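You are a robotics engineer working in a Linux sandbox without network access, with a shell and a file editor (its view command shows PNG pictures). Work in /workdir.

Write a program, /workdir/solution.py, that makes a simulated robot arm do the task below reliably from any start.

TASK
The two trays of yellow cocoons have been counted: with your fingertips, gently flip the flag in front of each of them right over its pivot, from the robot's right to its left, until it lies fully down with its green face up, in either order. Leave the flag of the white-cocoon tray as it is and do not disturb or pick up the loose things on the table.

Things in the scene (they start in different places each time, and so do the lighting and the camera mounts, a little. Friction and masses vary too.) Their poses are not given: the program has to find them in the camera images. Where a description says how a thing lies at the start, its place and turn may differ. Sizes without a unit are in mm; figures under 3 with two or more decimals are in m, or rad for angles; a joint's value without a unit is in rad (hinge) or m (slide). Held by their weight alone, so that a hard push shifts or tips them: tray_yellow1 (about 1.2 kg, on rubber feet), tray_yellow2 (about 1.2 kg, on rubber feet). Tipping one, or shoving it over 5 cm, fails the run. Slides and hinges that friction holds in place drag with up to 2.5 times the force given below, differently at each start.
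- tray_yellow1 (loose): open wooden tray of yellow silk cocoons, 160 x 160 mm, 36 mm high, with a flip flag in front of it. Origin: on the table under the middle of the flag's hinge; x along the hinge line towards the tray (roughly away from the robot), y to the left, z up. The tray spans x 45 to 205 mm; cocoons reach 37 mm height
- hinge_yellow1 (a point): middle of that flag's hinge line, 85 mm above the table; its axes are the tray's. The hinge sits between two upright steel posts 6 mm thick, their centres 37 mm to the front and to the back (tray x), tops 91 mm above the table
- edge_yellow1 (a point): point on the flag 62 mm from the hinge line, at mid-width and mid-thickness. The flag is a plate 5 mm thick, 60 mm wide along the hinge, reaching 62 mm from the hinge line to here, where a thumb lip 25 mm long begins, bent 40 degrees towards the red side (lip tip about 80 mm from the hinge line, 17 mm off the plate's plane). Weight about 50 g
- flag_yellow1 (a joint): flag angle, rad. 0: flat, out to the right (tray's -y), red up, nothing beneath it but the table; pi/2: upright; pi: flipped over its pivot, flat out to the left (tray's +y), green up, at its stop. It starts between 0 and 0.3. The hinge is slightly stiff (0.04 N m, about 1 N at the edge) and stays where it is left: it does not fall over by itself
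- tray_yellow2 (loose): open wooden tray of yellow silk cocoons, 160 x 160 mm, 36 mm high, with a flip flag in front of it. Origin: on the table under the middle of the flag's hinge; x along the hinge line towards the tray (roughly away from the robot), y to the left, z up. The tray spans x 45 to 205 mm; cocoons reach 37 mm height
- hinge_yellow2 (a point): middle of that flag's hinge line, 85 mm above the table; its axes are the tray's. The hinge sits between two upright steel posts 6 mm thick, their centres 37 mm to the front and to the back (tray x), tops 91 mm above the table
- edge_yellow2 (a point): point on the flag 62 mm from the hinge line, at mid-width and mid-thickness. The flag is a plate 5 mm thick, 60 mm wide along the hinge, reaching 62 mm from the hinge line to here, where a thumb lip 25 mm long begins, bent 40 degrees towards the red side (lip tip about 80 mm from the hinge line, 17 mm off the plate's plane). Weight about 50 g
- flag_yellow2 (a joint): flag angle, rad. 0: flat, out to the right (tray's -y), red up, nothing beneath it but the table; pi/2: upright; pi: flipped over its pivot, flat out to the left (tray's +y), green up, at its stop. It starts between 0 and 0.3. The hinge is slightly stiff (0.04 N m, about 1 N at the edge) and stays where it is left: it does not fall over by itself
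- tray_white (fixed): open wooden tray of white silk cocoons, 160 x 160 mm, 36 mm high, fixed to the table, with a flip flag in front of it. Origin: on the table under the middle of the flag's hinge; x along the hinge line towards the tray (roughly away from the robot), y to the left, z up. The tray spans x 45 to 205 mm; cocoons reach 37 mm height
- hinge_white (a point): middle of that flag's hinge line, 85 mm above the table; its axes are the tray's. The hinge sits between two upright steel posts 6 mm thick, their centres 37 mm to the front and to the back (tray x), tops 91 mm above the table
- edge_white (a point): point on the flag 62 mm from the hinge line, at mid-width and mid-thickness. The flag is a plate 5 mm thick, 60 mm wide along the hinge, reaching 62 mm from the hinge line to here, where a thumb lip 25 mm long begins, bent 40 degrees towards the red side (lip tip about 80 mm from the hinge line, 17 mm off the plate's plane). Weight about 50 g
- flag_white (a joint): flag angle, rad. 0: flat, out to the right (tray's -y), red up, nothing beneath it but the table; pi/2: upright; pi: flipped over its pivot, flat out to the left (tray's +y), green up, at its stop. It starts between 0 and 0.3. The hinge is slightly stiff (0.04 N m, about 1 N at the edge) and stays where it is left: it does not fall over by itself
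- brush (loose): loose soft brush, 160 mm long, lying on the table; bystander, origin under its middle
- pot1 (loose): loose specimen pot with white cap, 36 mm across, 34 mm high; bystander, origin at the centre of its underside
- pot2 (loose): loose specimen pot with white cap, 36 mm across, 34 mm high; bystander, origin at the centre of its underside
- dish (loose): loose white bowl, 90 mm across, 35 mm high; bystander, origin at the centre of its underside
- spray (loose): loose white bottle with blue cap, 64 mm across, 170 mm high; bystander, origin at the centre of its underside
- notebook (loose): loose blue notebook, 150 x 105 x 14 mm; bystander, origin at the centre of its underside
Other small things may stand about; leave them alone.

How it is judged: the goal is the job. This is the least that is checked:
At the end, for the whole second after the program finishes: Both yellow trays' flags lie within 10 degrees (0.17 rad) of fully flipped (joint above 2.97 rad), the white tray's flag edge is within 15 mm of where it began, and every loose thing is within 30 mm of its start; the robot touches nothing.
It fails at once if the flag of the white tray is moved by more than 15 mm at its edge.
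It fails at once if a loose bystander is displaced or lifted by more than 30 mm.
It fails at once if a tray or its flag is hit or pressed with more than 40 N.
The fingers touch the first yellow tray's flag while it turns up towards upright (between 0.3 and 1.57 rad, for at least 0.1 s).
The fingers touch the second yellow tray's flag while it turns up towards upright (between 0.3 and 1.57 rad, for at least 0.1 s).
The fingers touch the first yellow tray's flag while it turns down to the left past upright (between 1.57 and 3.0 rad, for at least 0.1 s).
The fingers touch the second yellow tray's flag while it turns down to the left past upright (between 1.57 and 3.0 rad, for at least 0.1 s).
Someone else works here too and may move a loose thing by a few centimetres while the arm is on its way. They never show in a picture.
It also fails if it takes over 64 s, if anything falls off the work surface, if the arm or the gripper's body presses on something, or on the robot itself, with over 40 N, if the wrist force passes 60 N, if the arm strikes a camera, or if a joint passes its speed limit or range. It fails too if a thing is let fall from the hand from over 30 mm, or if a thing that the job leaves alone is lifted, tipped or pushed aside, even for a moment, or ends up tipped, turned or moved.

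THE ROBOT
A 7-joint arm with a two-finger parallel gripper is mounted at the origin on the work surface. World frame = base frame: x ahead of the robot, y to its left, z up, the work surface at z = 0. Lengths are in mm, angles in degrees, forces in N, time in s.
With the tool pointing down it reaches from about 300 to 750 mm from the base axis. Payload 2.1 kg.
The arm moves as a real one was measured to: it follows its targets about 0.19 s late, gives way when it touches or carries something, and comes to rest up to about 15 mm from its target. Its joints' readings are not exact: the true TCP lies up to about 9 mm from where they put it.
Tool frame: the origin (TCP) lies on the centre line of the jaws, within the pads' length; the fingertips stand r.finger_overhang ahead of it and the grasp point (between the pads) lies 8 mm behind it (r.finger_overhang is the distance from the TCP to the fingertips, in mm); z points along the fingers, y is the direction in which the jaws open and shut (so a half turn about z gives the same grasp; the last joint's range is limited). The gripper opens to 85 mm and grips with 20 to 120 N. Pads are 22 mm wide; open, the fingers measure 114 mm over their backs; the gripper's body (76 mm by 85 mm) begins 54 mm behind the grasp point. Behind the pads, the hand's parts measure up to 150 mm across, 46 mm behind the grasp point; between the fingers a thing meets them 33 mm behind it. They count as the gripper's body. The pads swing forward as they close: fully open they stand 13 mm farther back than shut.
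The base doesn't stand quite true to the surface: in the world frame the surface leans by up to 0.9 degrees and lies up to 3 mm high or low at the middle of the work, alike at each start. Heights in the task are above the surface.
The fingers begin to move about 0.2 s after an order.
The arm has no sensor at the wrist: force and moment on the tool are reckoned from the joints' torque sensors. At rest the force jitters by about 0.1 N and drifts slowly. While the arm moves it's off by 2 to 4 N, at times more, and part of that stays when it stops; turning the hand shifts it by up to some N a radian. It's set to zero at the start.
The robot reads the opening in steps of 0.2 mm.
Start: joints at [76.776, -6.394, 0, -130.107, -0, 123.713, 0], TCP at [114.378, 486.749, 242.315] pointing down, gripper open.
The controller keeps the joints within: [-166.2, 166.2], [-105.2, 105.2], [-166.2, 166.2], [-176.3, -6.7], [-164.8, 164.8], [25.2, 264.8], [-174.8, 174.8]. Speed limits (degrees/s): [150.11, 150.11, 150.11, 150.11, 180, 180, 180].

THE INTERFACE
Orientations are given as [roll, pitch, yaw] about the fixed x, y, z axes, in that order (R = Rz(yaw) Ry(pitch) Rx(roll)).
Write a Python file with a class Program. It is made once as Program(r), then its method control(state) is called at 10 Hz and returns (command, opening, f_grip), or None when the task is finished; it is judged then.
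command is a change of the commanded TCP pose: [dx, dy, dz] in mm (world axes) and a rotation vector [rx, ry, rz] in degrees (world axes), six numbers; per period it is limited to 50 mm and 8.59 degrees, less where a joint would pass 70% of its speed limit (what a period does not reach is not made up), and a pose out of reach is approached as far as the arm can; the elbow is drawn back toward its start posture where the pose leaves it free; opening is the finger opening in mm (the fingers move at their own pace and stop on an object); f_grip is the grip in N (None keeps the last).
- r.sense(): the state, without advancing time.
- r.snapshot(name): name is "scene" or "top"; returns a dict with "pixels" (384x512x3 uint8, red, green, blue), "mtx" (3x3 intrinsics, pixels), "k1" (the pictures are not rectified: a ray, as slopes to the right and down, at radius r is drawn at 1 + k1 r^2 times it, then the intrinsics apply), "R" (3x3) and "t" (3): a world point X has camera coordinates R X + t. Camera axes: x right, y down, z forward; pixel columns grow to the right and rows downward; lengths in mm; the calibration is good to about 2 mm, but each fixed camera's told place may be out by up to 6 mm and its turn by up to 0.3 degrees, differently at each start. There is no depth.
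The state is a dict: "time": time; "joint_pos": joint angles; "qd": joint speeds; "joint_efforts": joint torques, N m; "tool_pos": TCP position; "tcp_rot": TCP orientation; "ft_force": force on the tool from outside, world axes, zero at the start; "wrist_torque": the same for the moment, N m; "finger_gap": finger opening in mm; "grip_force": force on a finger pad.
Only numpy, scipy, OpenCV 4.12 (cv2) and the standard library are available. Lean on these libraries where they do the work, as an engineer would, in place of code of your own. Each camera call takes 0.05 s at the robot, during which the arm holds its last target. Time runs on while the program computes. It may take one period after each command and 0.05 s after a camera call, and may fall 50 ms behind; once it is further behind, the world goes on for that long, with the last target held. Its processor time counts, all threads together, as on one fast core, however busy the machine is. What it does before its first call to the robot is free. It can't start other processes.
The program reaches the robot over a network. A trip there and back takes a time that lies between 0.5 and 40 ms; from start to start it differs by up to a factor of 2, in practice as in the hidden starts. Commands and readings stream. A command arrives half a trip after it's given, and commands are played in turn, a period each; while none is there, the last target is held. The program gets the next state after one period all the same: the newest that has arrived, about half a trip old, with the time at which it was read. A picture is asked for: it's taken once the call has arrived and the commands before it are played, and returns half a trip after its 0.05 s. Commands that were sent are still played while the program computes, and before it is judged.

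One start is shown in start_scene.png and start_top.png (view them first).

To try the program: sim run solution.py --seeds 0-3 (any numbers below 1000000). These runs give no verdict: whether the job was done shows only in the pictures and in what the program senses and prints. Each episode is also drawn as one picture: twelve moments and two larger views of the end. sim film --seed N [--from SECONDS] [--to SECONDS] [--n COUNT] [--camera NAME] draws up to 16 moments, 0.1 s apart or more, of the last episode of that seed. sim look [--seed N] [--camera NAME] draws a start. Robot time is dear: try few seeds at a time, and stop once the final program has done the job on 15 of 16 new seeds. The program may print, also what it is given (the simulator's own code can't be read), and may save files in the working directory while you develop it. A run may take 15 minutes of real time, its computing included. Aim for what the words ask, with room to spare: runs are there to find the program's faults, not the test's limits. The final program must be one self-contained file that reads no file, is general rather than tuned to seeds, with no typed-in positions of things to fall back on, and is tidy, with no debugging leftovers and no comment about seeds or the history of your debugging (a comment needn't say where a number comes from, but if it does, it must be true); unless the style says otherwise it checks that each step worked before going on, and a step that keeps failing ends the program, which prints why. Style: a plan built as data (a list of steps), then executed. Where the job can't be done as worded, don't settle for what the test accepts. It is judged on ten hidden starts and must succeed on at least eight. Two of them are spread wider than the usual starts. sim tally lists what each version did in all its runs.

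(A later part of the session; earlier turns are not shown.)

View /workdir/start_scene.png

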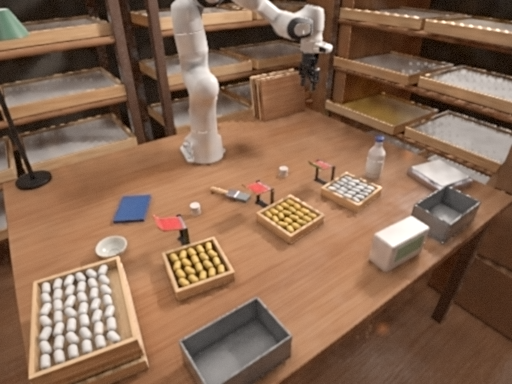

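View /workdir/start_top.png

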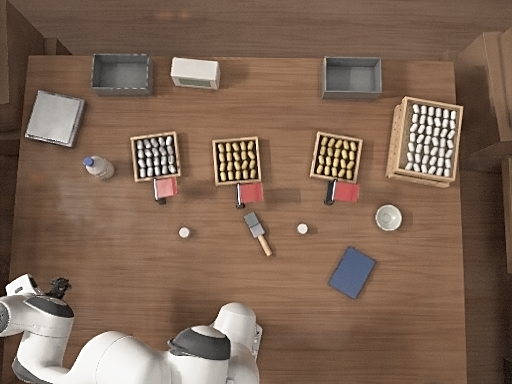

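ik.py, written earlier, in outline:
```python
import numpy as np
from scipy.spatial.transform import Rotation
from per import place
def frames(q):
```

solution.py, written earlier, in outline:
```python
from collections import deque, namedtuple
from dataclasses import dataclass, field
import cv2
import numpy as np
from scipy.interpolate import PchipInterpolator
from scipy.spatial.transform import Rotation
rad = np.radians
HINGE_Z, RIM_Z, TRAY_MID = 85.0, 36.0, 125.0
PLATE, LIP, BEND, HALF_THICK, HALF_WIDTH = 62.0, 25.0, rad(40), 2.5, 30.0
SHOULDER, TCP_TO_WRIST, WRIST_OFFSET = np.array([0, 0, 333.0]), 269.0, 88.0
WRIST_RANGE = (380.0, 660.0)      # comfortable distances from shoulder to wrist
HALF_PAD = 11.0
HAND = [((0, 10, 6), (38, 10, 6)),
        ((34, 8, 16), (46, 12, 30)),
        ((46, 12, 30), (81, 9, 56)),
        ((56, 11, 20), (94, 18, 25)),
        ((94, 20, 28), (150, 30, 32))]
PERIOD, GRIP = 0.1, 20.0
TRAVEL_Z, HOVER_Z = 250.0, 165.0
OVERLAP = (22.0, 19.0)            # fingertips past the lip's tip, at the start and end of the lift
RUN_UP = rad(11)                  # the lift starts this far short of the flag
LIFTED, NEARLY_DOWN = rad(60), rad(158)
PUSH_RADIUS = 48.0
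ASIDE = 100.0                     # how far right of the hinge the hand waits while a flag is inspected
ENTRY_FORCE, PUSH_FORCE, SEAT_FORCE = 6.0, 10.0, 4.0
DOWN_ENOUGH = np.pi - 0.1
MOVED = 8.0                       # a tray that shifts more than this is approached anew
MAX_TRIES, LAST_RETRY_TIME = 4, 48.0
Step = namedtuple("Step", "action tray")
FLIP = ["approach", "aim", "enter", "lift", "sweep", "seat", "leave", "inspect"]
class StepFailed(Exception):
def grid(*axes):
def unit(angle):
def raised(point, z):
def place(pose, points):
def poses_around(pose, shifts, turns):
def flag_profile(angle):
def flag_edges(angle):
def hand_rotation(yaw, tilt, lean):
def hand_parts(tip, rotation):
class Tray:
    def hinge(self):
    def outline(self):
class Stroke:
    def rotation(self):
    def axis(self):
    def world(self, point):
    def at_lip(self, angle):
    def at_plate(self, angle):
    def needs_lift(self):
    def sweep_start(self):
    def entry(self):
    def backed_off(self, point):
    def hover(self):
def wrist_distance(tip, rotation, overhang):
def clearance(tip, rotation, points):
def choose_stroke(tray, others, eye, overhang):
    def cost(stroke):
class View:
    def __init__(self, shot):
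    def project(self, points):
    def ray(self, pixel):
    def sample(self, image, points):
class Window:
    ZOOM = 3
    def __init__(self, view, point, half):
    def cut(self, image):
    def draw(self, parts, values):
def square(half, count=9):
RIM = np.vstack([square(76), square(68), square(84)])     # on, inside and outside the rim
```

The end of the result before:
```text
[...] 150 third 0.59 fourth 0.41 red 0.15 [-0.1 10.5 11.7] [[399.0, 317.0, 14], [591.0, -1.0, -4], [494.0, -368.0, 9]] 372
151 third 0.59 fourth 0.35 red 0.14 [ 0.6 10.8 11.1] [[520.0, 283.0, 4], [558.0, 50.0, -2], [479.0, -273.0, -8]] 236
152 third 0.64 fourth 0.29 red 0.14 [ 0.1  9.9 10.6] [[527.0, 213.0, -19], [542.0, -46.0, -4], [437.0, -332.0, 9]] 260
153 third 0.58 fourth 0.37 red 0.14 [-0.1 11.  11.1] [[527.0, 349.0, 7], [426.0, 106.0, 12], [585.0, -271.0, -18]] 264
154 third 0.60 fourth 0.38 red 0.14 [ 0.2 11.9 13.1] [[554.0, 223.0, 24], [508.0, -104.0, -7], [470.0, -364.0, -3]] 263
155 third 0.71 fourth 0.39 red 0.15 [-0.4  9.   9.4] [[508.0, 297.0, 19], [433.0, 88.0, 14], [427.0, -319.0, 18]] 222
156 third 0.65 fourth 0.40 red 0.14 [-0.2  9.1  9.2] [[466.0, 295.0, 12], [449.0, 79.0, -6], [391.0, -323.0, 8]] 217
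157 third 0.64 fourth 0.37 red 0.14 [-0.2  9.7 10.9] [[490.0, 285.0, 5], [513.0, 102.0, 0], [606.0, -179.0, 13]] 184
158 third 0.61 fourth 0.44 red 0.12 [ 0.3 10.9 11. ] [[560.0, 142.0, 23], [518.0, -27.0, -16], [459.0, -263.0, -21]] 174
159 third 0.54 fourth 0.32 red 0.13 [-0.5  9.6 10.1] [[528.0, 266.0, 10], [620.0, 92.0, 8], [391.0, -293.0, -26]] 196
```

```bash
cd /workdir; cat > t7.py <<'E'
from solution import *
import ik,pickle,glob
np.set_printoptions(precision=0,suppress=True,linewidth=170)
eye=np.array([1250,-600,720.]);c=dict(pickle.load(open('data/g0.pkl','rb'))['top'])
for f in sorted(glob.glob('looks/top*')):
    c['pixels']=cv2.imread(f)[...,::-1].copy();v=View(c);T=find_trays(v,v)
    for t in T:
        if not t.yellow:continue
        t.angle=0.05;O=[o for o in T if o is not t]
        k=choose_stroke(t,O,eye,11);R=k.rotation();Q=[];E=[];W=[]
        q=ik.q0.copy();P=k.hover();q[0]=np.arctan2(P[1],P[0]);q[6]=q[0]+1.57-k.yaw
        path=(raised(k.hover(),250),k.hover(),k.backed_off(k.entry()),k.entry(),k.at_lip(.5),k.at_lip(1),k.at_plate(2),k.at_plate(3.14),k.world([ASIDE,165]))
        for P in path:
            q,e,w=ik.ik(P-R.apply([0,0,11]),R,q);Q.append(np.degrees(q));E.append(e);W.append(w)
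        cl=min(clearance(P,R,np.vstack([o.outline() for o in O])) for P in path)
        if max(W)>665 or cl<25 or min(W)<320: print(f[-7:-4],t.name,t.pose*[1,1,57.3],np.degrees([k.tilt,k.lean]),'e%.0f'%max(E),np.array(W),'clear %.0f'%cl,np.min(Q,0)[3])
E
python3 t7.py
```

```text
101 right [ 513. -407.   10.] [30. 40.] e0 [672. 664. 665. 650. 634. 614. 565. 538. 670.] clear 266 -110.45031977338233
103 right [ 647. -246.   35.] [25. 40.] e0 [716. 708. 708. 695. 678. 657. 607. 576. 715.] clear 118 -100.68312922060058
109 left [447. 308.  -9.] [35. 10.] e0 [323. 319. 337. 360. 349. 353. 387. 422. 324.] clear 95 -155.13678020245658
118 middle [ 626. -155.   20.] [25. 20.] e0 [658. 643. 639. 627. 614. 599. 558. 533. 657.] clear 21 -111.64502429976913
120 left [547. 282.  10.] [30. 20.] e0 [443. 436. 444. 453. 442. 440. 449. 466. 443.] clear 20 -132.7931117980087
127 left [406. 195.  28.] [30. 20.] e0 [390. 373. 373. 370. 356. 344. 325. 326. 389.] clear 21 -154.01471913327822
132 left [360. 224.   8.] [35. 10.] e0 [315. 293. 297. 303. 290. 286. 292. 313. 314.] clear 125 -161.0271428212068
133 middle [ 465. -104.   -3.] [30. 10.] e0 [479. 458. 453. 443. 434. 424. 398. 385. 478.] clear 19 -142.73918068869972
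136 left [399. 206.  19.] [35. 20.] e0 [353. 338. 343. 344. 329. 319. 312. 322. 352.] clear 97 -156.45764909893805
139 left [429. 275.  -5.] [35. 10.] e0 [319. 309. 323. 342. 330. 332. 359. 390. 320.] clear 259 -156.8870715170915
139 middle [685. -98.  -8.] [35. 10.] e0 [628. 616. 613. 608. 602. 595. 582. 577. 627.] clear 24 -100.4852802756801
158 left [560. 142.  23.] [25.  0.] e0 [597. 576. 569. 560. 555. 548. 526. 513. 596.] clear 25 -116.33238046029152
```

```bash
cd /workdir; cat solution.py dev_tail.py > dev.py; sim run dev.py --seeds 103,118,120,158
```

```text
seed 103: ran (42.21 s, 1.97 s of it while the program computed)
  peaks (forces smoothed over 0.04 s; joint_speed as a share of its limit): {'wrist_N': 6.94, 'joint_speed': 0.44}
  printed:
        choose_stroke ('left', array([558.5, 388.4,  -9.1]), array([35., 10.]), 0.12)
        find_fingers (array([-2. , -0.3]), 0.97)
        locate_hinge [  1.5 -10.   -5.8]
        read_flag 1.01 fit 1.2
        read_flag 3.14 fit 21.7
         enter F2.0 e7 lift F3.7 e11 sweep F3.4 e9 seat F5.4 e10 dz0.9 leave F7.3 e17 angle 3.14 t 20.6
        choose_stroke ('right', array([ 615.8, -235.1,   34.3]), array([25., 40.]), 0.32)
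        find_fingers (array([-0.7, -1.3]), 0.95)
        locate_hinge [  1.8 -17.5  -4.5]
        read_flag 0.95 fit 15.2
        read_flag 3.14 fit 36.7
         enter F2.5 e7 lift F3.4 e9 sweep F4.5 e7 seat F6.3 e16 dz0.5 leave F7.1 e12 angle 3.14 t 40.7
    Both yellow trays' flags are down, green face up.
        q [ -55.   -6.  -16. -133.   -0.   96.   -0.] [ 77.  57.  24. -55.  80. 171.  95.] 
        saved 12
seed 118: ran (40.36 s, 1.92 s of it while the program computed)
  peaks (forces smoothed over 0.04 s; joint_speed as a share of its limit): {'wrist_N': 5.34, 'joint_speed': 0.32}
  printed:
        choose_stroke ('left', array([669.8, 203.9, -13.4]), array([35., 10.]), 0.14)
        find_fingers (array([-1.3, -1.7]), 0.97)
        locate_hinge [ 2.1 -5.8 -3.5]
        read_flag 0.95 fit 0.1
        read_flag 3.14 fit 23.5
         enter F1.9 e7 lift F3.6 e10 sweep F3.1 e9 seat F4.4 e9 dz-0.6 leave F5.8 e17 angle 3.14 t 20.8
        choose_stroke ('middle', array([ 600. , -128.3,   19.4]), array([35., 20.]), 0.14)
        find_fingers (array([ 0., -2.]), 0.95)
        locate_hinge [ 2.3 -9.2 -3.6]
        read_flag 0.95 fit 12.5
        read_flag 3.14 fit 31.2
         enter F1.7 e8 lift F4.6 e10 sweep F4.8 e7 seat F4.9 e12 dz-2.0 leave F5.4 e11 angle 3.14 t 38.8
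    Both yellow trays' flags are down, green face up.
        q [ -44.   -6.  -19. -130.   -0.   96.   -0.] [ 77.  45.  22. -76.  58. 159.  85.] 
        saved 11
seed 120: ran (39.53 s, 1.91 s of it while the program computed)
  peaks (forces smoothed over 0.04 s; joint_speed as a share of its limit): {'wrist_N': 8.8, 'joint_speed': 0.16}
  printed:
        choose_stroke ('left', array([546.1, 280.8,   9. ]), array([35., 20.]), 0.16)
        find_fingers (array([ 0. , -1.7]), 0.97)
        locate_hinge [ 6.3 -0.3 -3.7]
        read_flag 0.79 fit 0.3
        read_flag 3.14 fit 22.6
         enter F2.9 e7 lift F3.8 e10 sweep F4.4 e9 seat F5.9 e10 dz-1.6 leave F7.8 e16 angle 3.14 t 20.1
        choose_stroke ('middle', array([512.1,  83.8, -10.8]), array([35., 10.]), 0.1)
        find_fingers (array([ 0.7, -1. ]), 0.97)
        locate_hinge [ 2.6 -0.5 -1.6]
        read_flag 1.01 fit 4.3
        read_flag 3.14 fit 25.4
         enter F1.9 e10 lift F3.6 e11 sweep F4.5 e10 seat F7.6 e9 dz-4.4 leave F8.5 e16 angle 3.14 t 38.0
    Both yellow trays' flags are down, green face up.
        q [ -11.  -14.  -21. -144.   -0.  114.   -0.] [  77.   21.   12. -117.   82.  159.   65.] 
        saved 13
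seed 158: ran (38.37 s, 2.0 s of it while the program computed)
  peaks (forces smoothed over 0.04 s; joint_speed as a share of its limit): {'wrist_N': 6.48, 'joint_speed': 0.22}
  printed:
        choose_stroke ('left', array([563.1, 147.8,  23.6]), array([30., 10.]), 0.22)
        find_fingers (array([-0.3, -3.3]), 0.96)
        locate_hinge [ 5.8 -4.5 -4.9]
        read_flag 1.15 fit 0.3
        read_flag 3.14 fit 21.0
         enter F1.6 e6 lift F4.2 e10 sweep F5.0 e9 seat F5.6 e7 dz-1.1 leave F5.6 e11 angle 3.14 t 19.2
        choose_stroke ('middle', array([520.5, -23.5, -15.7]), array([35.,  0.]), 0.02)
        find_fingers (array([-0.3, -2.3]), 0.96)
        locate_hinge [ 3.8 -2.3 -2.7]
        read_flag 0.99 fit 5.7
        read_flag 3.14 fit 26.6
         enter F2.5 e9 lift F2.9 e11 sweep F3.9 e10 seat F6.1 e7 dz-3.8 leave F8.3 e15 angle 3.14 t 36.9
    Both yellow trays' flags are down, green face up.
        q [ -32.   -6.  -23. -132.   -0.  105.    0.] [  77.   29.   14. -103.   49.  136.   64.] 
        saved 14
seed 103 drawn, picture: /workdir/pics/film_35_103.png
seed 118 drawn, picture: /workdir/pics/film_35_118.png
seed 120 drawn, picture: /workdir/pics/film_35_120.png
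seed 158 drawn, picture: /workdir/pics/film_35_158.png
4 run
```

View /workdir/pics/film_35_103.png

```bash
cd /workdir; cat solution.py; sim tally
```

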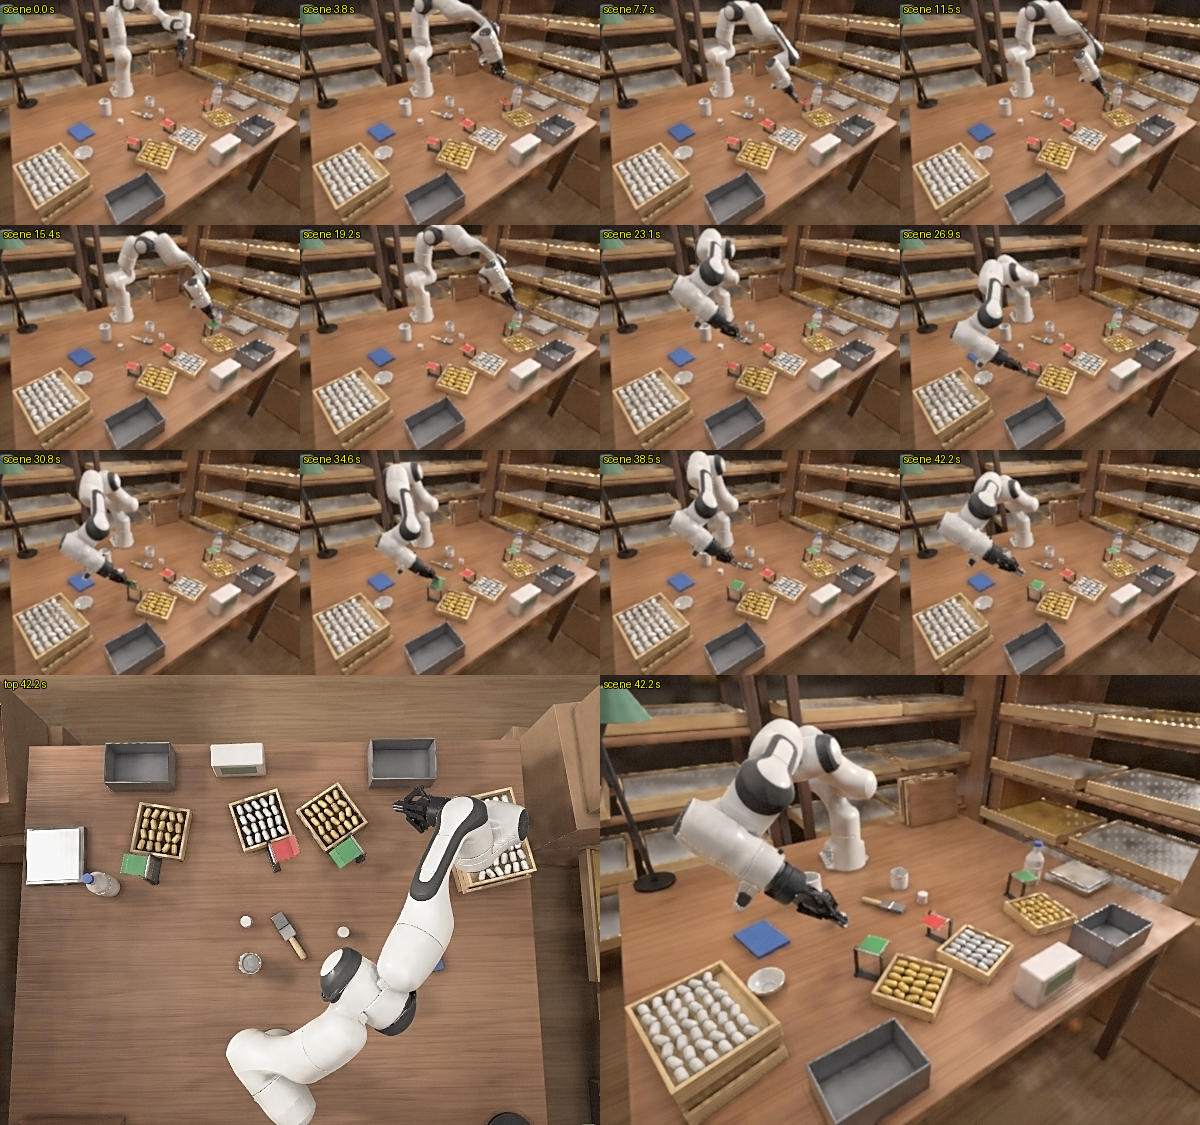

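```text
"""Flip the flags of the two yellow-cocoon trays with the shut fingertips.

The hand is tilted to the right, so that its fingertips reach under a flag's
lip. They lift the lip, move in to the plate, sweep it over the hinge and press
it lightly on to its stop. Lengths are in mm, angles in rad, forces in N.

Flag plane: (u, w) from the hinge line, u to the tray's right and w up.
"""
from collections import deque, namedtuple
from dataclasses import dataclass, field

import cv2
import numpy as np
from scipy.interpolate import PchipInterpolator
from scipy.spatial.transform import Rotation

rad = np.radians

# Tray and flag.
HINGE_Z, RIM_Z, TRAY_MID = 85.0, 36.0, 125.0
PLATE, LIP, BEND, HALF_THICK, HALF_WIDTH = 62.0, 25.0, rad(40), 2.5, 30.0

# Arm and hand.
SHOULDER, TCP_TO_WRIST, WRIST_OFFSET = np.array([0, 0, 333.0]), 269.0, 88.0
WRIST_RANGE = (380.0, 660.0)      # comfortable distances from shoulder to wrist
HALF_PAD = 11.0
# The shut hand as tapered boxes. Each end: (behind the fingertips, half x, half y).
HAND = [((0, 10, 6), (38, 10, 6)),
        ((34, 8, 16), (46, 12, 30)),
        ((46, 12, 30), (81, 9, 56)),
        ((56, 11, 20), (94, 18, 25)),
        ((94, 20, 28), (150, 30, 32))]

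# Motion.
PERIOD, GRIP = 0.1, 20.0
TRAVEL_Z, HOVER_Z = 250.0, 165.0
OVERLAP = (22.0, 19.0)            # fingertips past the lip's tip, at the start and end of the lift
RUN_UP = rad(11)                  # the lift starts this far short of the flag
LIFTED, NEARLY_DOWN = rad(60), rad(158)
PUSH_RADIUS = 48.0
ASIDE = 100.0                     # how far right of the hinge the hand waits while a flag is inspected

# Checks.
ENTRY_FORCE, PUSH_FORCE, SEAT_FORCE = 6.0, 10.0, 4.0
DOWN_ENOUGH = np.pi - 0.1
MOVED = 8.0                       # a tray that shifts more than this is approached anew
MAX_TRIES, LAST_RETRY_TIME = 4, 48.0

Step = namedtuple("Step", "action tray")
FLIP = ["approach", "aim", "enter", "lift", "sweep", "seat", "leave", "inspect"]


class StepFailed(Exception):
    pass


# ---------------------------------------------------------------- geometry

def grid(*axes):
    return np.stack(np.meshgrid(*axes, indexing="ij"), -1).reshape(-1, len(axes))


def unit(angle):
    return np.array([np.cos(angle), np.sin(angle)])


def raised(point, z):
    return np.append(point[:2], max(point[2], z))


def place(pose, points):
    """Tray-frame points (M, 3) in the world, for one pose (x, y, yaw) or for N of them."""
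    x, y, yaw = np.moveaxis(np.asarray(pose, float)[..., None], -2, 0)
    px, py, pz = np.asarray(points, float).T
    c, s = np.cos(yaw), np.sin(yaw)
    return np.stack([x + c * px - s * py, y + s * px + c * py, pz + 0 * x], -1)


def poses_around(pose, shifts, turns):
    """A grid of tray poses about the given one, turned about the middle of the tray."""
    poses = pose + grid(shifts, shifts, turns)
    poses[:, :2] += TRAY_MID * (unit(pose[2]) - unit(poses[:, 2]).T)
    return poses


def flag_profile(angle):
    """Hinge, bend and lip tip in the flag plane."""
    bend = PLATE * unit(angle)
    return np.array([4 * unit(angle), bend, bend + LIP * unit(angle + BEND)])


def flag_edges(angle):
    """Both ends of the hinge, of the bend and of the lip tip, in the tray frame."""
    return np.array([[x, -u, HINGE_Z + w] for u, w in flag_profile(angle)
                     for x in (-HALF_WIDTH, HALF_WIDTH)])


def hand_rotation(yaw, tilt, lean):
    """Jaws along the hinge; the hand tilted to the tray's right and leant to its front."""
    upright = Rotation.from_matrix([[0, -1, 0], [-1, 0, 0], [0, 0, -1]])
    return Rotation.from_euler("ZXY", [yaw, tilt, -lean]) * upright


def hand_parts(tip, rotation):
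    """The corners of each part of the hand in the world."""
    return [tip + rotation.apply(np.vstack([grid([-x, x], [-y, y], [-s]) for s, x, y in part]))
            for part in HAND]


@dataclass
class Tray:
    pose: np.ndarray              # x, y, yaw as the top camera sees it
    yellow: bool
    name: str = ""
    shift: np.ndarray = None      # added to the pose, gives it as the scene camera sees it
    angle: float = 0.0
    failed: list = field(default_factory=list)    # the (tilt, lean) of each failed try

    def hinge(self):
        return np.append(self.pose[:2], HINGE_Z)

    def outline(self):
        """Points on the hinge, the post tops and the flag."""
        top = grid(np.linspace(-40, 40, 9), [-4, 4], [HINGE_Z + 6])
        return place(self.pose, np.vstack([top, flag_edges(self.angle)]))


@dataclass
class Stroke:
    """The fingertips' way round one hinge, with the hand's attitude held."""
    hinge: np.ndarray
    yaw: float
    tilt: float
    lean: float
    start: float                  # the flag's angle beforehand

    def rotation(self):
        return hand_rotation(self.yaw, self.tilt, self.lean)

    def axis(self):
        """From the fingertips towards the wrist, in the flag plane."""
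        return unit(np.pi / 2 - self.tilt)

    def world(self, point):
        return self.hinge + place([0, 0, self.yaw], [[0, -point[0], point[1]]])[0]

    def at_lip(self, angle):
        """Fingertip place that holds the lip at this angle. The overlap shrinks on
        the way up, so that friction helps the flag along and cannot jam it."""
        overlap = np.interp(angle, [0, LIFTED], OVERLAP)
        tip = flag_profile(angle)[2] + HALF_THICK * unit(angle + BEND - np.pi / 2)
        corner = tip - overlap * unit(max(np.pi / 2 - self.tilt, angle + BEND))
        return self.world(corner + HALF_PAD * unit(-self.tilt))

    def at_plate(self, angle):
        """Fingertip place that holds the plate at this angle."""
        behind = unit(angle - np.pi / 2)
        gap = HALF_THICK + HALF_PAD * abs(behind @ unit(-self.tilt))
        return self.world(PUSH_RADIUS * unit(angle) + gap * behind)

    def needs_lift(self):
        return self.start < LIFTED - RUN_UP / 2

    def sweep_start(self):
        return LIFTED - RUN_UP if self.needs_lift() else self.start - 2 * RUN_UP

    def entry(self):
        if self.needs_lift():
            return self.at_lip(self.start - RUN_UP)
        return self.at_plate(self.sweep_start())

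    def backed_off(self, point):
        """Far enough back along the fingers to be clear of the lip."""
        return point + self.world(40 * self.axis()) - self.hinge

    def hover(self):
        point = self.backed_off(self.entry())
        return raised(point, HOVER_Z)


def wrist_distance(tip, rotation, overhang):
    along_tool = rotation.apply([0, 0, 1])
    reach = tip - (overhang + TCP_TO_WRIST) * along_tool - SHOULDER
    along = reach @ along_tool
    return np.hypot(along, np.linalg.norm(reach - along * along_tool) - WRIST_OFFSET)


def clearance(tip, rotation, points):
    """Least distance from the points to boxes round the pads, the linkage and the body."""
    local = rotation.inv().apply(points - tip)
    boxes = [(0, 40, 11, 10), (35, 75, 20, 60), (73, 260, 42, 60)]
    return min(np.linalg.norm(np.maximum(
        np.abs(local + [0, 0, (near + far) / 2]) - [x, y, (far - near) / 2], 0), axis=1).min()
        for near, far, x, y in boxes)


def choose_stroke(tray, others, eye, overhang):
    """The attitude that keeps within reach, clear of the other flags and in the camera's sight."""
    obstacles = np.vstack([other.outline() for other in others])
    sight = (eye - tray.hinge()) / np.linalg.norm(eye - tray.hinge())

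    def cost(stroke):
        rotation, entry = stroke.rotation(), stroke.entry()
        reach = [wrist_distance(raised(p, z), rotation, overhang)
                 for p in (stroke.backed_off(entry), stroke.at_plate(np.pi)) for z in (0, TRAVEL_Z)]
        strain = max(0, max(reach) - WRIST_RANGE[1]) + 0.15 * max(0, WRIST_RANGE[0] - min(reach))
        crowding = max(0, 22 - clearance(entry, rotation, obstacles))
        end_on = max(0, rotation.apply([0, 0, -1]) @ sight - 0.65)
        tried = tray.failed.count((stroke.tilt, stroke.lean))
        return (strain + 3 * crowding + 150 * end_on + 15 * tried
                + 400 * (stroke.tilt - rad(37)) ** 2 + 30 * stroke.lean ** 2)

    attitudes = rad(grid([20, 25, 30, 35, 40], [-20, -10, 0, 10, 20, 30, 40]))
    return min((Stroke(tray.hinge(), tray.pose[2], tilt, lean, tray.angle)
                for tilt, lean in attitudes), key=cost)


# ---------------------------------------------------------------- vision

class View:
    """One picture with its calibration and colour measures."""

    def __init__(self, shot):
        self.K, self.k1 = np.array(shot["mtx"], float), float(shot["k1"])
        self.R, self.t = np.array(shot["R"], float), np.array(shot["t"], float)
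        self.eye = -self.R.T @ self.t
        self.rgb = shot["pixels"].astype(np.float32)
        r, g, b = cv2.split(self.rgb)
        self.luma = cv2.GaussianBlur(0.3 * r + 0.59 * g + 0.11 * b, (0, 0), 0.6)
        self.red = np.minimum(r - g - 1.6 * (g - b), r - g) / (r + 30)
        self.green = np.minimum(g - r, 2 * (g - b)) / (g + 30)
        self.yellow = (g - b - 0.8 * (r - g)) / (r + 30)

    def project(self, points):
        p = points @ self.R.T + self.t
        s = p[..., :2] / p[..., 2:]
        s = s * (1 + self.k1 * (s * s).sum(-1, keepdims=True))
        return s * self.K.diagonal()[:2] + self.K[:2, 2]

    def ray(self, pixel):
        s = cv2.undistortPoints(np.array([[pixel]], float), self.K, np.array([self.k1, 0, 0, 0]))
        ray = self.R.T @ np.append(s.ravel(), 1)
        return ray / np.linalg.norm(ray)

    def sample(self, image, points):
        pixels = self.project(points).astype(np.float32).reshape(-1, points.shape[-2], 2)
        return cv2.remap(image, pixels, None, cv2.INTER_LINEAR).reshape(points.shape[:-1])


class Window:
    """A square cut-out of a view about a world point, enlarged, to draw model parts in."""
    ZOOM = 3

    def __init__(self, view, point, half):
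        self.view, self.side = view, 2 * half * self.ZOOM
        self.corner = view.project(point) - half

    def cut(self, image):
        warp = np.column_stack([np.eye(2) / self.ZOOM, self.corner])
        return cv2.warpAffine(image, warp, (self.side, self.side), borderMode=cv2.BORDER_REPLICATE,
                              flags=cv2.INTER_LINEAR | cv2.WARP_INVERSE_MAP)

    def draw(self, parts, values):
        canvas = np.zeros((self.side, self.side), np.float32)
        for part, value in zip(parts, values):
            pixels = (self.view.project(part) - self.corner) * self.ZOOM
            cv2.fillConvexPoly(canvas, cv2.convexHull(np.round(pixels * 16).astype(np.int32)),
                               value, shift=4)
        return canvas


def square(half, count=9):
    along = np.linspace(-60, 60, count)
    sides = [grid([-half, half], along, [RIM_Z]), grid(along, [-half, half], [RIM_Z])]
    return np.vstack(sides) + [TRAY_MID, 0, 0]


RIM = np.vstack([square(76), square(68), square(84)])     # on, inside and outside the rim
BED = grid(TRAY_MID + np.linspace(-50, 50, 12), np.linspace(-50, 50, 12), [30])
FLAG = grid(np.linspace(-24, 24, 7), np.linspace(-74, -10, 9), [HINGE_Z + 8])


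def rim_score(view, poses):
    """How much a bright square ridge shows where each pose puts the rim; up to 1."""
    rim, inner, outer = np.split(view.sample(view.luma, place(poses, RIM)), 3, -1)
    return np.mean([np.tanh(2 * (rim - side) / (rim + 20)).mean(-1) for side in (inner, outer)], 0)


def best_pose(score, poses, turning=True):
    """The best of the poses, refined on ever finer grids, and its score."""
    pose = poses[np.argmax(score(poses))]
    for step in (1.5, 0.6, 0.25):
        shifts = step * np.arange(-2, 3)
        poses = poses_around(pose, shifts, shifts / 80 if turning else [0])
        scores = score(poses)
        pose = poses[np.argmax(scores)]
    return pose, scores.max()


def rim_candidates(top, count):
    """Rough poses, up to a quarter turn, of the most tray-like squares within the arm's reach."""
    cell, half = 3.0, 38
    xs, ys = np.arange(150, 1000, cell), np.arange(-750, 750, cell)
    chart = top.sample(top.luma, grid(xs, ys, [RIM_Z]).reshape(len(xs), len(ys), 3))
    ridge = np.tanh(4 * (chart - cv2.GaussianBlur(chart, (0, 0), 2)) / (chart + 20))
    yaws, maps = rad(np.arange(-45, 45, 3)), []
    for yaw in yaws:
        kernel = np.zeros((2 * half + 1,) * 2, np.float32)
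        i, j = np.round(place([0, 0, yaw], square(76, 40) - [TRAY_MID, 0, 0])[:, :2] / cell).astype(int).T
        kernel[half + i, half + j] = 1
        maps.append(cv2.filter2D(ridge, -1, kernel / kernel.sum()))
    best, turn = np.max(maps, 0), np.argmax(maps, 0)
    for _ in range(count):
        j, i = cv2.minMaxLoc(best)[3]
        cv2.circle(best, (j, i), int(130 / cell), -1, -1)
        yield np.append([xs[i], ys[j]] - TRAY_MID * unit(yaws[turn[i, j]]), yaws[turn[i, j]])


def find_trays(top, scene):
    """The three trays, from left to right: each is a square rim with a red flag at one side."""
    def redness(poses):
        return np.clip(top.sample(top.red, place(poses, FLAG)), 0, 0.15).mean(-1)

    found = []
    for rough in rim_candidates(top, 6):
        sides = poses_around(rough, [0], rad([-90, 0, 90]))
        poses = poses_around(sides[np.argmax(redness(sides))], np.arange(-6, 7, 2), rad(np.arange(-4, 5)))
        pose, score = best_pose(lambda p: rim_score(top, p), poses)
        if score > 0.3 and redness(pose) > 0.03:
            found.append((score, pose))
    if len(found) < 3:
        raise StepFailed(f"only {len(found)} trays with a red flag are in sight")
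    poses = sorted((p for _, p in sorted(found, key=lambda f: -f[0])[:3]), key=lambda p: -p[1])
    tints = np.array([np.median(top.sample(top.yellow, place(p, BED))) for p in poses])
    if np.sort(tints)[1] - tints.min() < 0.03:
        raise StepFailed("the white cocoons can't be told from the yellow")
    trays = [Tray(pose, tint > tints.min(), name)
             for pose, tint, name in zip(poses, tints, ("left", "middle", "right"))]

    # The cameras disagree by nearly the same shift for all trays.
    shifts = grid(np.arange(-36, 37, 2.0), np.arange(-36, 37, 2.0), [0])
    scores = [rim_score(scene, tray.pose + shifts) for tray in trays]
    common = shifts[np.argmax(sum(scores))]
    near = shifts[np.linalg.norm(shifts - common, axis=1) < 9]
    for tray in trays:
        pose, _ = best_pose(lambda p: rim_score(scene, p), tray.pose + near, turning=False)
        tray.shift = pose - tray.pose
    return trays


def track_tray(tray, top, scene):
    """Find a known tray again, also if it has been moved; return the pose and its score."""
    def score(poses):
        return rim_score(top, poses) + rim_score(scene, poses + tray.shift)

    wide = poses_around(tray.pose, np.arange(-60, 61, 4), rad(np.arange(-20, 21, 4)))
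    return best_pose(score, wide)


def measure_flag(tray, top, scene, angles):
    """The angle at which the flag's red and green faces best explain both pictures, and how well."""
    fit = np.zeros(len(angles))
    for view, pose in ((top, tray.pose), (scene, tray.pose + tray.shift)):
< truncated lines 364-370 >
...0 else 2 for f in faces]
            drawing = window.draw(faces, sides)
            for side in set(sides):
                mask = drawing == side
                fit[i] += colours[side - 1][mask].sum() ** 2 / (mask.sum() + 100) / Window.ZOOM ** 2
    return angles[np.argmax(fit)], fit.max()


def read_flag(tray, top, scene):
    """The flag's angle, anywhere in its range, and the fit."""
    rough, _ = measure_flag(tray, top, scene, np.linspace(0, np.pi, 32))
    return measure_flag(tray, top, scene, np.clip(rough + np.arange(-0.1, 0.11, 0.02), 0, np.pi))


def hand_cover(window, empty):
    """How far each pixel is covered by the hand: much darker than in `empty`, an earlier
    view from the same camera, or grey where that was not."""
    now, before = window.cut(window.view.rgb), window.cut(empty.rgb)

    def distance(colour, low, high):
        gain = np.clip((now * colour).sum(-1) / ((colour * colour).sum(-1) + 1), low, high)
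        return np.linalg.norm(now - gain[..., None] * colour, axis=-1)

    to_background, to_grey = distance(before, 0.6, 1.1), distance(np.float32([100, 96, 94]), 0.2, 2.0)
    grey = 1.5 * (to_background - to_grey) / (to_background + to_grey + 10)
    lit = 0.9 * before.mean(-1)
    dark = (lit - now.mean(-1)) / np.maximum(lit - 60, 25)
    return np.clip(np.maximum(grey, dark), 0, 1)


def find_fingers(view, empty, tip, rotation):
    """Pixel offset from where the fingers should show to where they do, and the match (up to 1)."""
    window, search = Window(view, tip, 40), 11 * Window.ZOOM
    inner = np.s_[search:-search, search:-search]
    parts = hand_parts(tip, rotation)
    hand = cv2.GaussianBlur(window.draw(parts, [1] * len(parts)), (0, 0), 0.7 * Window.ZOOM)
    away = cv2.distanceTransform(np.uint8(window.draw(parts[:1], [1]) == 0), cv2.DIST_L2, 3)
    weight = np.exp(-(away / (8 * Window.ZOOM)) ** 2)
    match = cv2.matchTemplate(hand_cover(window, empty), hand[inner], cv2.TM_CCOEFF_NORMED,
                              mask=weight[inner])
    _, best, _, at = cv2.minMaxLoc(np.nan_to_num(match, posinf=0, neginf=0))
    return (np.array(at) - search) / Window.ZOOM, best


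def locate_hinge(tray, top, scene, offset):
    """The hinge in the arm's own coordinates. The scene camera's ray to it, corrected by the
    fingers' offset in that picture, is sharp; the top camera and the height fix the rest."""
    rays = [(scene.eye, scene.ray(scene.project(tray.hinge() + tray.shift) - offset), 1.5),
            (top.eye, top.ray(top.project(tray.hinge())), 7.0)]
    rows, values = [np.array([[0, 0, 1 / 4.5]])], [[HINGE_Z / 4.5]]
    for eye, ray, spread in rays:
        rows.append((np.eye(3) - np.outer(ray, ray)) / spread)
        values.append(rows[-1] @ eye)
    return np.linalg.lstsq(np.vstack(rows), np.concatenate(values), rcond=None)[0]


# ---------------------------------------------------------------- motion

class Arm:
    """Leads the fingertips along paths. Its motions are generators of commands."""

    def __init__(self, state, overhang):
        self.state, self.overhang = state, overhang
        self.attitude = np.array([rad(state["tcp_rot"][2]) + np.pi / 2, 0, 0])   # yaw, tilt, lean
        self.forces = deque(maxlen=5)
        self.restart()

    def restart(self):
        """Take the arm's present pose as the commanded one."""
        self.sent = np.array(self.state["tool_pos"], float), self.rotation()
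        self.drift, self.trim = np.zeros(3), np.zeros(3)
        self.hold(self.tip())

    def hold(self, point):
        """Give up the path in hand and make this point the target."""
        self.target, self.trail = point, deque([point] * 3, maxlen=3)

    def update(self, state):
        self.state = state
        self.forces.append(np.array(state["ft_force"], float))

    def rotation(self):
        return Rotation.from_euler("xyz", self.state["tcp_rot"], degrees=True)

    def tip(self):
        return self.state["tool_pos"] + self.rotation().apply([0, 0, self.overhang])

    def mean_force(self):
        return np.mean(self.forces, 0)

    def command(self, target, correct=(True, True, True)):
        """One period towards the target. On the axes to correct, a PI trim takes up what
        the arm falls short of the target it had two and a half periods ago."""
        error = np.clip((self.trail[0] + self.trail[1]) / 2 - self.tip(), -12, 12) * correct
        self.drift = np.clip(self.drift + 0.1 * error, -20, 20)
        self.trim = np.where(correct, self.drift + 0.55 * error, self.trim)
        self.target = target
        self.trail.append(target)
        rotation = hand_rotation(*self.attitude)
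        tcp = target + self.trim - rotation.apply([0, 0, self.overhang])
        turn = (rotation * self.sent[1].inv()).as_rotvec(degrees=True)
        shift, self.sent = tcp - self.sent[0], (tcp, rotation)
        return np.concatenate([shift, turn]), 0.0, GRIP

    def travel(self, point, attitude):
        """Swing round the base to the point, turning the hand on the way."""
        def polar(p):
            return [np.hypot(p[0], p[1]), np.arctan2(p[1], p[0]), p[2]]

        first = np.concatenate([polar(self.target), self.attitude])
        change = np.concatenate([polar(point), attitude]) - first
        length = np.linalg.norm(change[:3] * [1, first[0] + max(change[0], 0), 1])
        seconds = max(1.0, length / 260, np.linalg.norm(change[3:]) / 0.8)
        for f in np.linspace(0, 1, int(seconds / PERIOD) + 1)[1:]:
            now = first + change * f * f * (3 - 2 * f)
            self.attitude = now[3:]
            yield self.command(np.append(now[0] * unit(now[1]), now[2]), correct=(False,) * 3)

    def follow(self, points, speed, limit):
        """Go smoothly through the points; fail if the force changes by more than the limit."""
        points = np.vstack([self.target, points])
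        along = np.append(0, np.cumsum(np.linalg.norm(np.diff(points, axis=0), axis=1) + 1e-6))
        count = int(along[-1] / speed / PERIOD) + 3
        pace = np.minimum(np.minimum(np.arange(1, count + 1), np.arange(count, 0, -1)), 3)
        rest = self.mean_force()
        for point in PchipInterpolator(along, points)(along[-1] * np.cumsum(pace) / pace.sum()):
            yield self.command(point)
            force = np.linalg.norm(self.forces[-1] - rest)
            if force > limit:
                self.hold(self.tip())
                raise StepFailed(f"the hand met {force:.0f} N")

    def settle(self, within, patience=1.5):
        for i in range(int(patience / PERIOD)):
            yield self.command(self.target)
            if i >= 2 and np.linalg.norm(self.tip() - self.target) < within:
                return
        miss = np.linalg.norm(self.tip() - self.target)
        if miss > 3 * within:
            self.restart()
            raise StepFailed(f"the hand stays {miss:.0f} mm from its target")

    def press_down(self, lowest, speed):
        """Sink until something holds the fingertips up; tell whether it did."""
        rest, floor = self.mean_force()[2], lowest - 15
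        while self.tip()[2] > lowest and self.target[2] > floor:
            yield self.command(self.target - [0, 0, speed * PERIOD], correct=(True, True, False))
            if self.forces[-1][2] - rest > SEAT_FORCE:
                self.hold(self.tip() + [0, 0, 6])
                yield self.command(self.target)
                return True
        return False


# ---------------------------------------------------------------- the job

class Program:
    def __init__(self, r):
        self.r = r
        self.arm = Arm(r.sense(), r.finger_overhang)
        self.trays, self.empty, self.stroke = [], None, None
        self.script = self.run()

    def control(self, state):
        self.arm.update(state)
        return next(self.script, None)

    def run(self):
        for _ in range(MAX_TRIES):
            try:
                self.survey()
                break
            except StepFailed as why:
                print(f"survey failed: {why}")
        else:
            print("Stopped: the trays were not found.")
            return
        # Left first: the hand works on a flag's right, where a flipped neighbour would reach.
        plan = [Step(action, tray) for tray in self.trays if tray.yellow for action in FLIP]
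        yield from self.execute(plan)

    def execute(self, plan):
        """Do the steps in turn. After a failure, withdraw and start that flag again."""
        while plan:
            action, tray = plan.pop(0)
            try:
                yield from getattr(self, action)(tray)
            except StepFailed as why:
                print(f"{action} failed at the {tray.name} tray: {why}")
                tray.failed.append((self.stroke.tilt, self.stroke.lean))
                yield from self.leave(tray)
                if len(tray.failed) >= MAX_TRIES or self.arm.state["time"] > LAST_RETRY_TIME:
                    print(f"Stopped: out of tries or time for the {tray.name} flag.")
                    return
                again = [Step(action, tray) for action in ["review"] + FLIP]
                plan = again + [step for step in plan if step.tray is not tray]
        print("Both yellow trays' flags are down, green face up.")

    def look(self):
        views = View(self.r.snapshot("top")), View(self.r.snapshot("scene"))
        self.arm.update(self.r.sense())
        return views

    def survey(self):
        top, scene = self.look()
        self.trays, self.empty = find_trays(top, scene), scene
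        for tray in self.trays:
            tray.angle, _ = measure_flag(tray, top, scene, np.arange(0, 0.38, 0.02))

    def relocate(self, tray, top, scene):
        """Update the tray's pose from the pictures; return how far its hinge has moved."""
        pose, fit = track_tray(tray, top, scene)
        if fit < 0.35:
            raise StepFailed(f"the {tray.name} tray is not in sight")
        moved, tray.pose = np.linalg.norm(pose[:2] - tray.pose[:2]), pose
        return moved

    def review(self, tray):
        """With the hand out of the way, see where the tray is and how its flag stands."""
        yield from self.arm.settle(6)
        top, scene = self.look()
        self.relocate(tray, top, scene)
        tray.angle, fit = read_flag(tray, top, scene)
        if fit < 0.5:
            raise StepFailed("the flag is not in sight")

    def approach(self, tray):
        others = [other for other in self.trays if other is not tray]
        stroke = self.stroke = choose_stroke(tray, others, self.empty.eye, self.arm.overhang)
        yield from self.arm.travel(raised(stroke.hover(), TRAVEL_Z), [stroke.yaw, stroke.tilt, stroke.lean])
        yield from self.arm.follow([stroke.hover()], 130, 2 * PUSH_FORCE)
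        yield from self.arm.settle(4)

    def aim(self, tray):
        """See the tray and the fingers in the same picture, and set the stroke by that."""
        yield self.arm.command(self.arm.target)
        top, scene = self.look()
        for loose in (other for other in self.trays if other.yellow):
            moved = self.relocate(loose, top, scene)
            if moved > MOVED and np.linalg.norm(loose.hinge() - self.arm.tip()) < 200:
                raise StepFailed(f"the {loose.name} tray has been moved by {moved:.0f} mm")
        offset, match = find_fingers(scene, self.empty, self.arm.tip(), self.arm.rotation())
        hinge = locate_hinge(tray, top, scene, offset)
        if match < 0.7 or np.linalg.norm(hinge - tray.hinge()) > 35:
            raise StepFailed("the fingers can't be made out")
        self.stroke.hinge = hinge

    def enter(self, tray):
        """Slide the fingertips in behind the flag without touching it."""
        entry = self.stroke.entry()
        yield from self.arm.follow([self.stroke.backed_off(entry)], 70, ENTRY_FORCE)
        yield from self.arm.follow([entry], 40, ENTRY_FORCE)
        yield from self.arm.settle(3)
        moved = self.relocate(tray, *self.look())
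        if moved > MOVED:
            raise StepFailed(f"the tray has been moved by {moved:.0f} mm")

    def lift(self, tray):
        """Raise the flag by its lip, then ease off and move in from the lip to the plate."""
        stroke = self.stroke
        if not stroke.needs_lift():
            return
        angles = np.linspace(stroke.start - RUN_UP, LIFTED, 12)[1:]
        yield from self.arm.follow([stroke.at_lip(a) for a in angles], 45, PUSH_FORCE)
        angle, fit = read_flag(tray, *self.look())
        if angle < LIFTED / 2 and fit > 1:
            raise StepFailed(f"the flag still lies at {angle:.2f} rad")
        inwards = [stroke.at_lip(LIFTED - RUN_UP / 2), stroke.at_plate(stroke.sweep_start())]
        yield from self.arm.follow(inwards, 40, PUSH_FORCE)

    def sweep(self, tray):
        angles = np.linspace(self.stroke.sweep_start(), NEARLY_DOWN, 14)[1:]
        yield from self.arm.follow([self.stroke.at_plate(a) for a in angles], 40, PUSH_FORCE)
        yield from self.arm.settle(5)

    def seat(self, tray):
        flat = self.stroke.at_plate(np.pi)[2]
        if not (yield from self.arm.press_down(flat - 16, 12)):
            raise StepFailed("the flag's stop was not felt")

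    def leave(self, tray):
        """Draw back along the fingers, which is free from any point of the stroke, then rise
        and stand aside, so that both cameras see the flag."""
        clear = self.stroke.backed_off(self.arm.target)
        way = [clear, raised(clear, HOVER_Z + 30)] if clear[2] < HOVER_Z + 20 else []
        aside = self.stroke.world([ASIDE, TRAVEL_Z - HINGE_Z])
        yield from self.arm.follow(way + [aside], 120, np.inf)

    def inspect(self, tray):
        yield from self.review(tray)
        if tray.angle < DOWN_ENOUGH:
            raise StepFailed(f"the flag stands at {tray.angle:.2f} rad")
version 1, grab.py: 19 runs, on seeds 0-13,109,114,144,156,158; peak wrist force 0 N, highest fall 0 mm, largest shift of a thing to be left alone 0 mm
version 2, ex1.py: 1 runs, on seeds 0; peak wrist force 1 N, highest fall 0 mm, largest shift of a thing to be left alone 0 mm
version 3, dev.py: 1 runs, on seeds 0; peak wrist force 7 N, highest fall 0 mm, largest shift of a thing to be left alone 0 mm
version 4, dev.py: 4 runs, on seeds 2-5; peak wrist force 11 N, highest fall 0 mm, largest shift of a thing to be left alone 0 mm
version 5, dev.py: 4 runs, on seeds 2,4,9,11; peak wrist force 8 N, highest fall 0 mm, largest shift of a thing to be left alone 0 mm
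version 6, dev1.py: 1 runs, on seeds 0; peak wrist force 8 N, highest fall 0 mm, largest shift of a thing to be left alone 0 mm
version 7, dev2.py: 1 runs, on seeds 6; peak wrist force 7 N, highest fall 0 mm, largest shift of a thing to be left alone 0 mm
version 8, dev.py: 4 runs, on seeds 103,118,120,158; peak wrist force 9 N, highest fall 0 mm, largest shift of a thing to be left alone 0 mm
The program as it stands hasn't run.
```

```bash
cd /workdir; python3 - <<'E'
s=open('solution.py').read()
def rep(a,b):
    global s
    assert s.count(a)==1,a
    s=s.replace(a,b)
def between(a,b,new):
    global s
    i=s.index(a);j=s.index(b,i);s=s[:i]+new+s[j:]
between('    def relocate','    def review','''    def relocate(self, tray, top, scene, needed=True):
        """Update the tray's pose from the pictures; return how far its hinge has moved.
        Unless it is needed, a tray that the arm hides keeps its pose."""
        pose, fit = track_tray(tray, top, scene)
        if not needed and fit < 0.55:
            return 0.0
        if fit < 0.35:
            raise StepFailed("the tray is not in sight")
        moved, tray.pose = np.linalg.norm(pose[:2] - tray.pose[:2]), pose
        return moved

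''')
rep('self.relocate(loose, top, scene)','self.relocate(loose, top, scene, needed=loose is tray)')
rep('''            if moved > MOVED and np.linalg.norm(loose.hinge() - self.arm.tip()) < 200:
''','''            near = loose is tray or np.linalg.norm(loose.hinge() - self.arm.tip()) < 200
            if near and moved > MOVED:
''')
rep('self.relocate(tray, *self.look())','self.relocate(tray, *self.look(), needed=False)')
rep('helps the flag along and cannot jam it.','helps the flag along.')
rep('''"""Draw back along the fingers, which is free from any point of the stroke, then rise
        and stand aside, so that both cameras see the flag."""''','''"""Draw back along the fingers, rise and stand aside, so that both cameras see the flag."""''')
rep('''        point = self.backed_off(self.entry())
        return raised(point, HOVER_Z)''','''        return raised(self.backed_off(self.entry()), HOVER_Z)''')
rep('''    boxes = [(0, 40, 11, 10), (35, 75, 20, 60), (73, 260, 42, 60)]
''','')
rep('in boxes)','in ENVELOPE)')
rep('to boxes round the pads, the linkage and the body.',"to the hand's envelope.")
rep('''
# Motion.''','''# Generous boxes round the pads, linkage and body: (from, to behind the fingertips, half x, half y).
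ENVELOPE = [(0, 40, 11, 10), (35, 75, 20, 60), (73, 260, 42, 60)]

# Motion.''')
rep("# The shut hand as tapered boxes.","# The shut hand's look, as tapered boxes.")
rep("ASIDE = 100.0                     # how far right of the hinge the hand waits while a flag is inspected","ASIDE = 100.0                     # the hand waits this far right of a hinge while its flag is inspected")
rep("PUSH_RADIUS = 48.0\n","PUSH_RADIUS = 48.0                # where the fingertips push the plate, from the hinge line\n")
open('solution.py','w').write(s)
E
sed -i 's/if max(W)>665 or cl<25 or min(W)<320:/if k.lean<0:/' t7.py; python3 t7.py
```

```text
121 middle [470.  52. -24.] [ 40. -10.] e0 [413. 394. 392. 395. 390. 391. 398. 408. 412.] clear 94 -141.85561326733435
```

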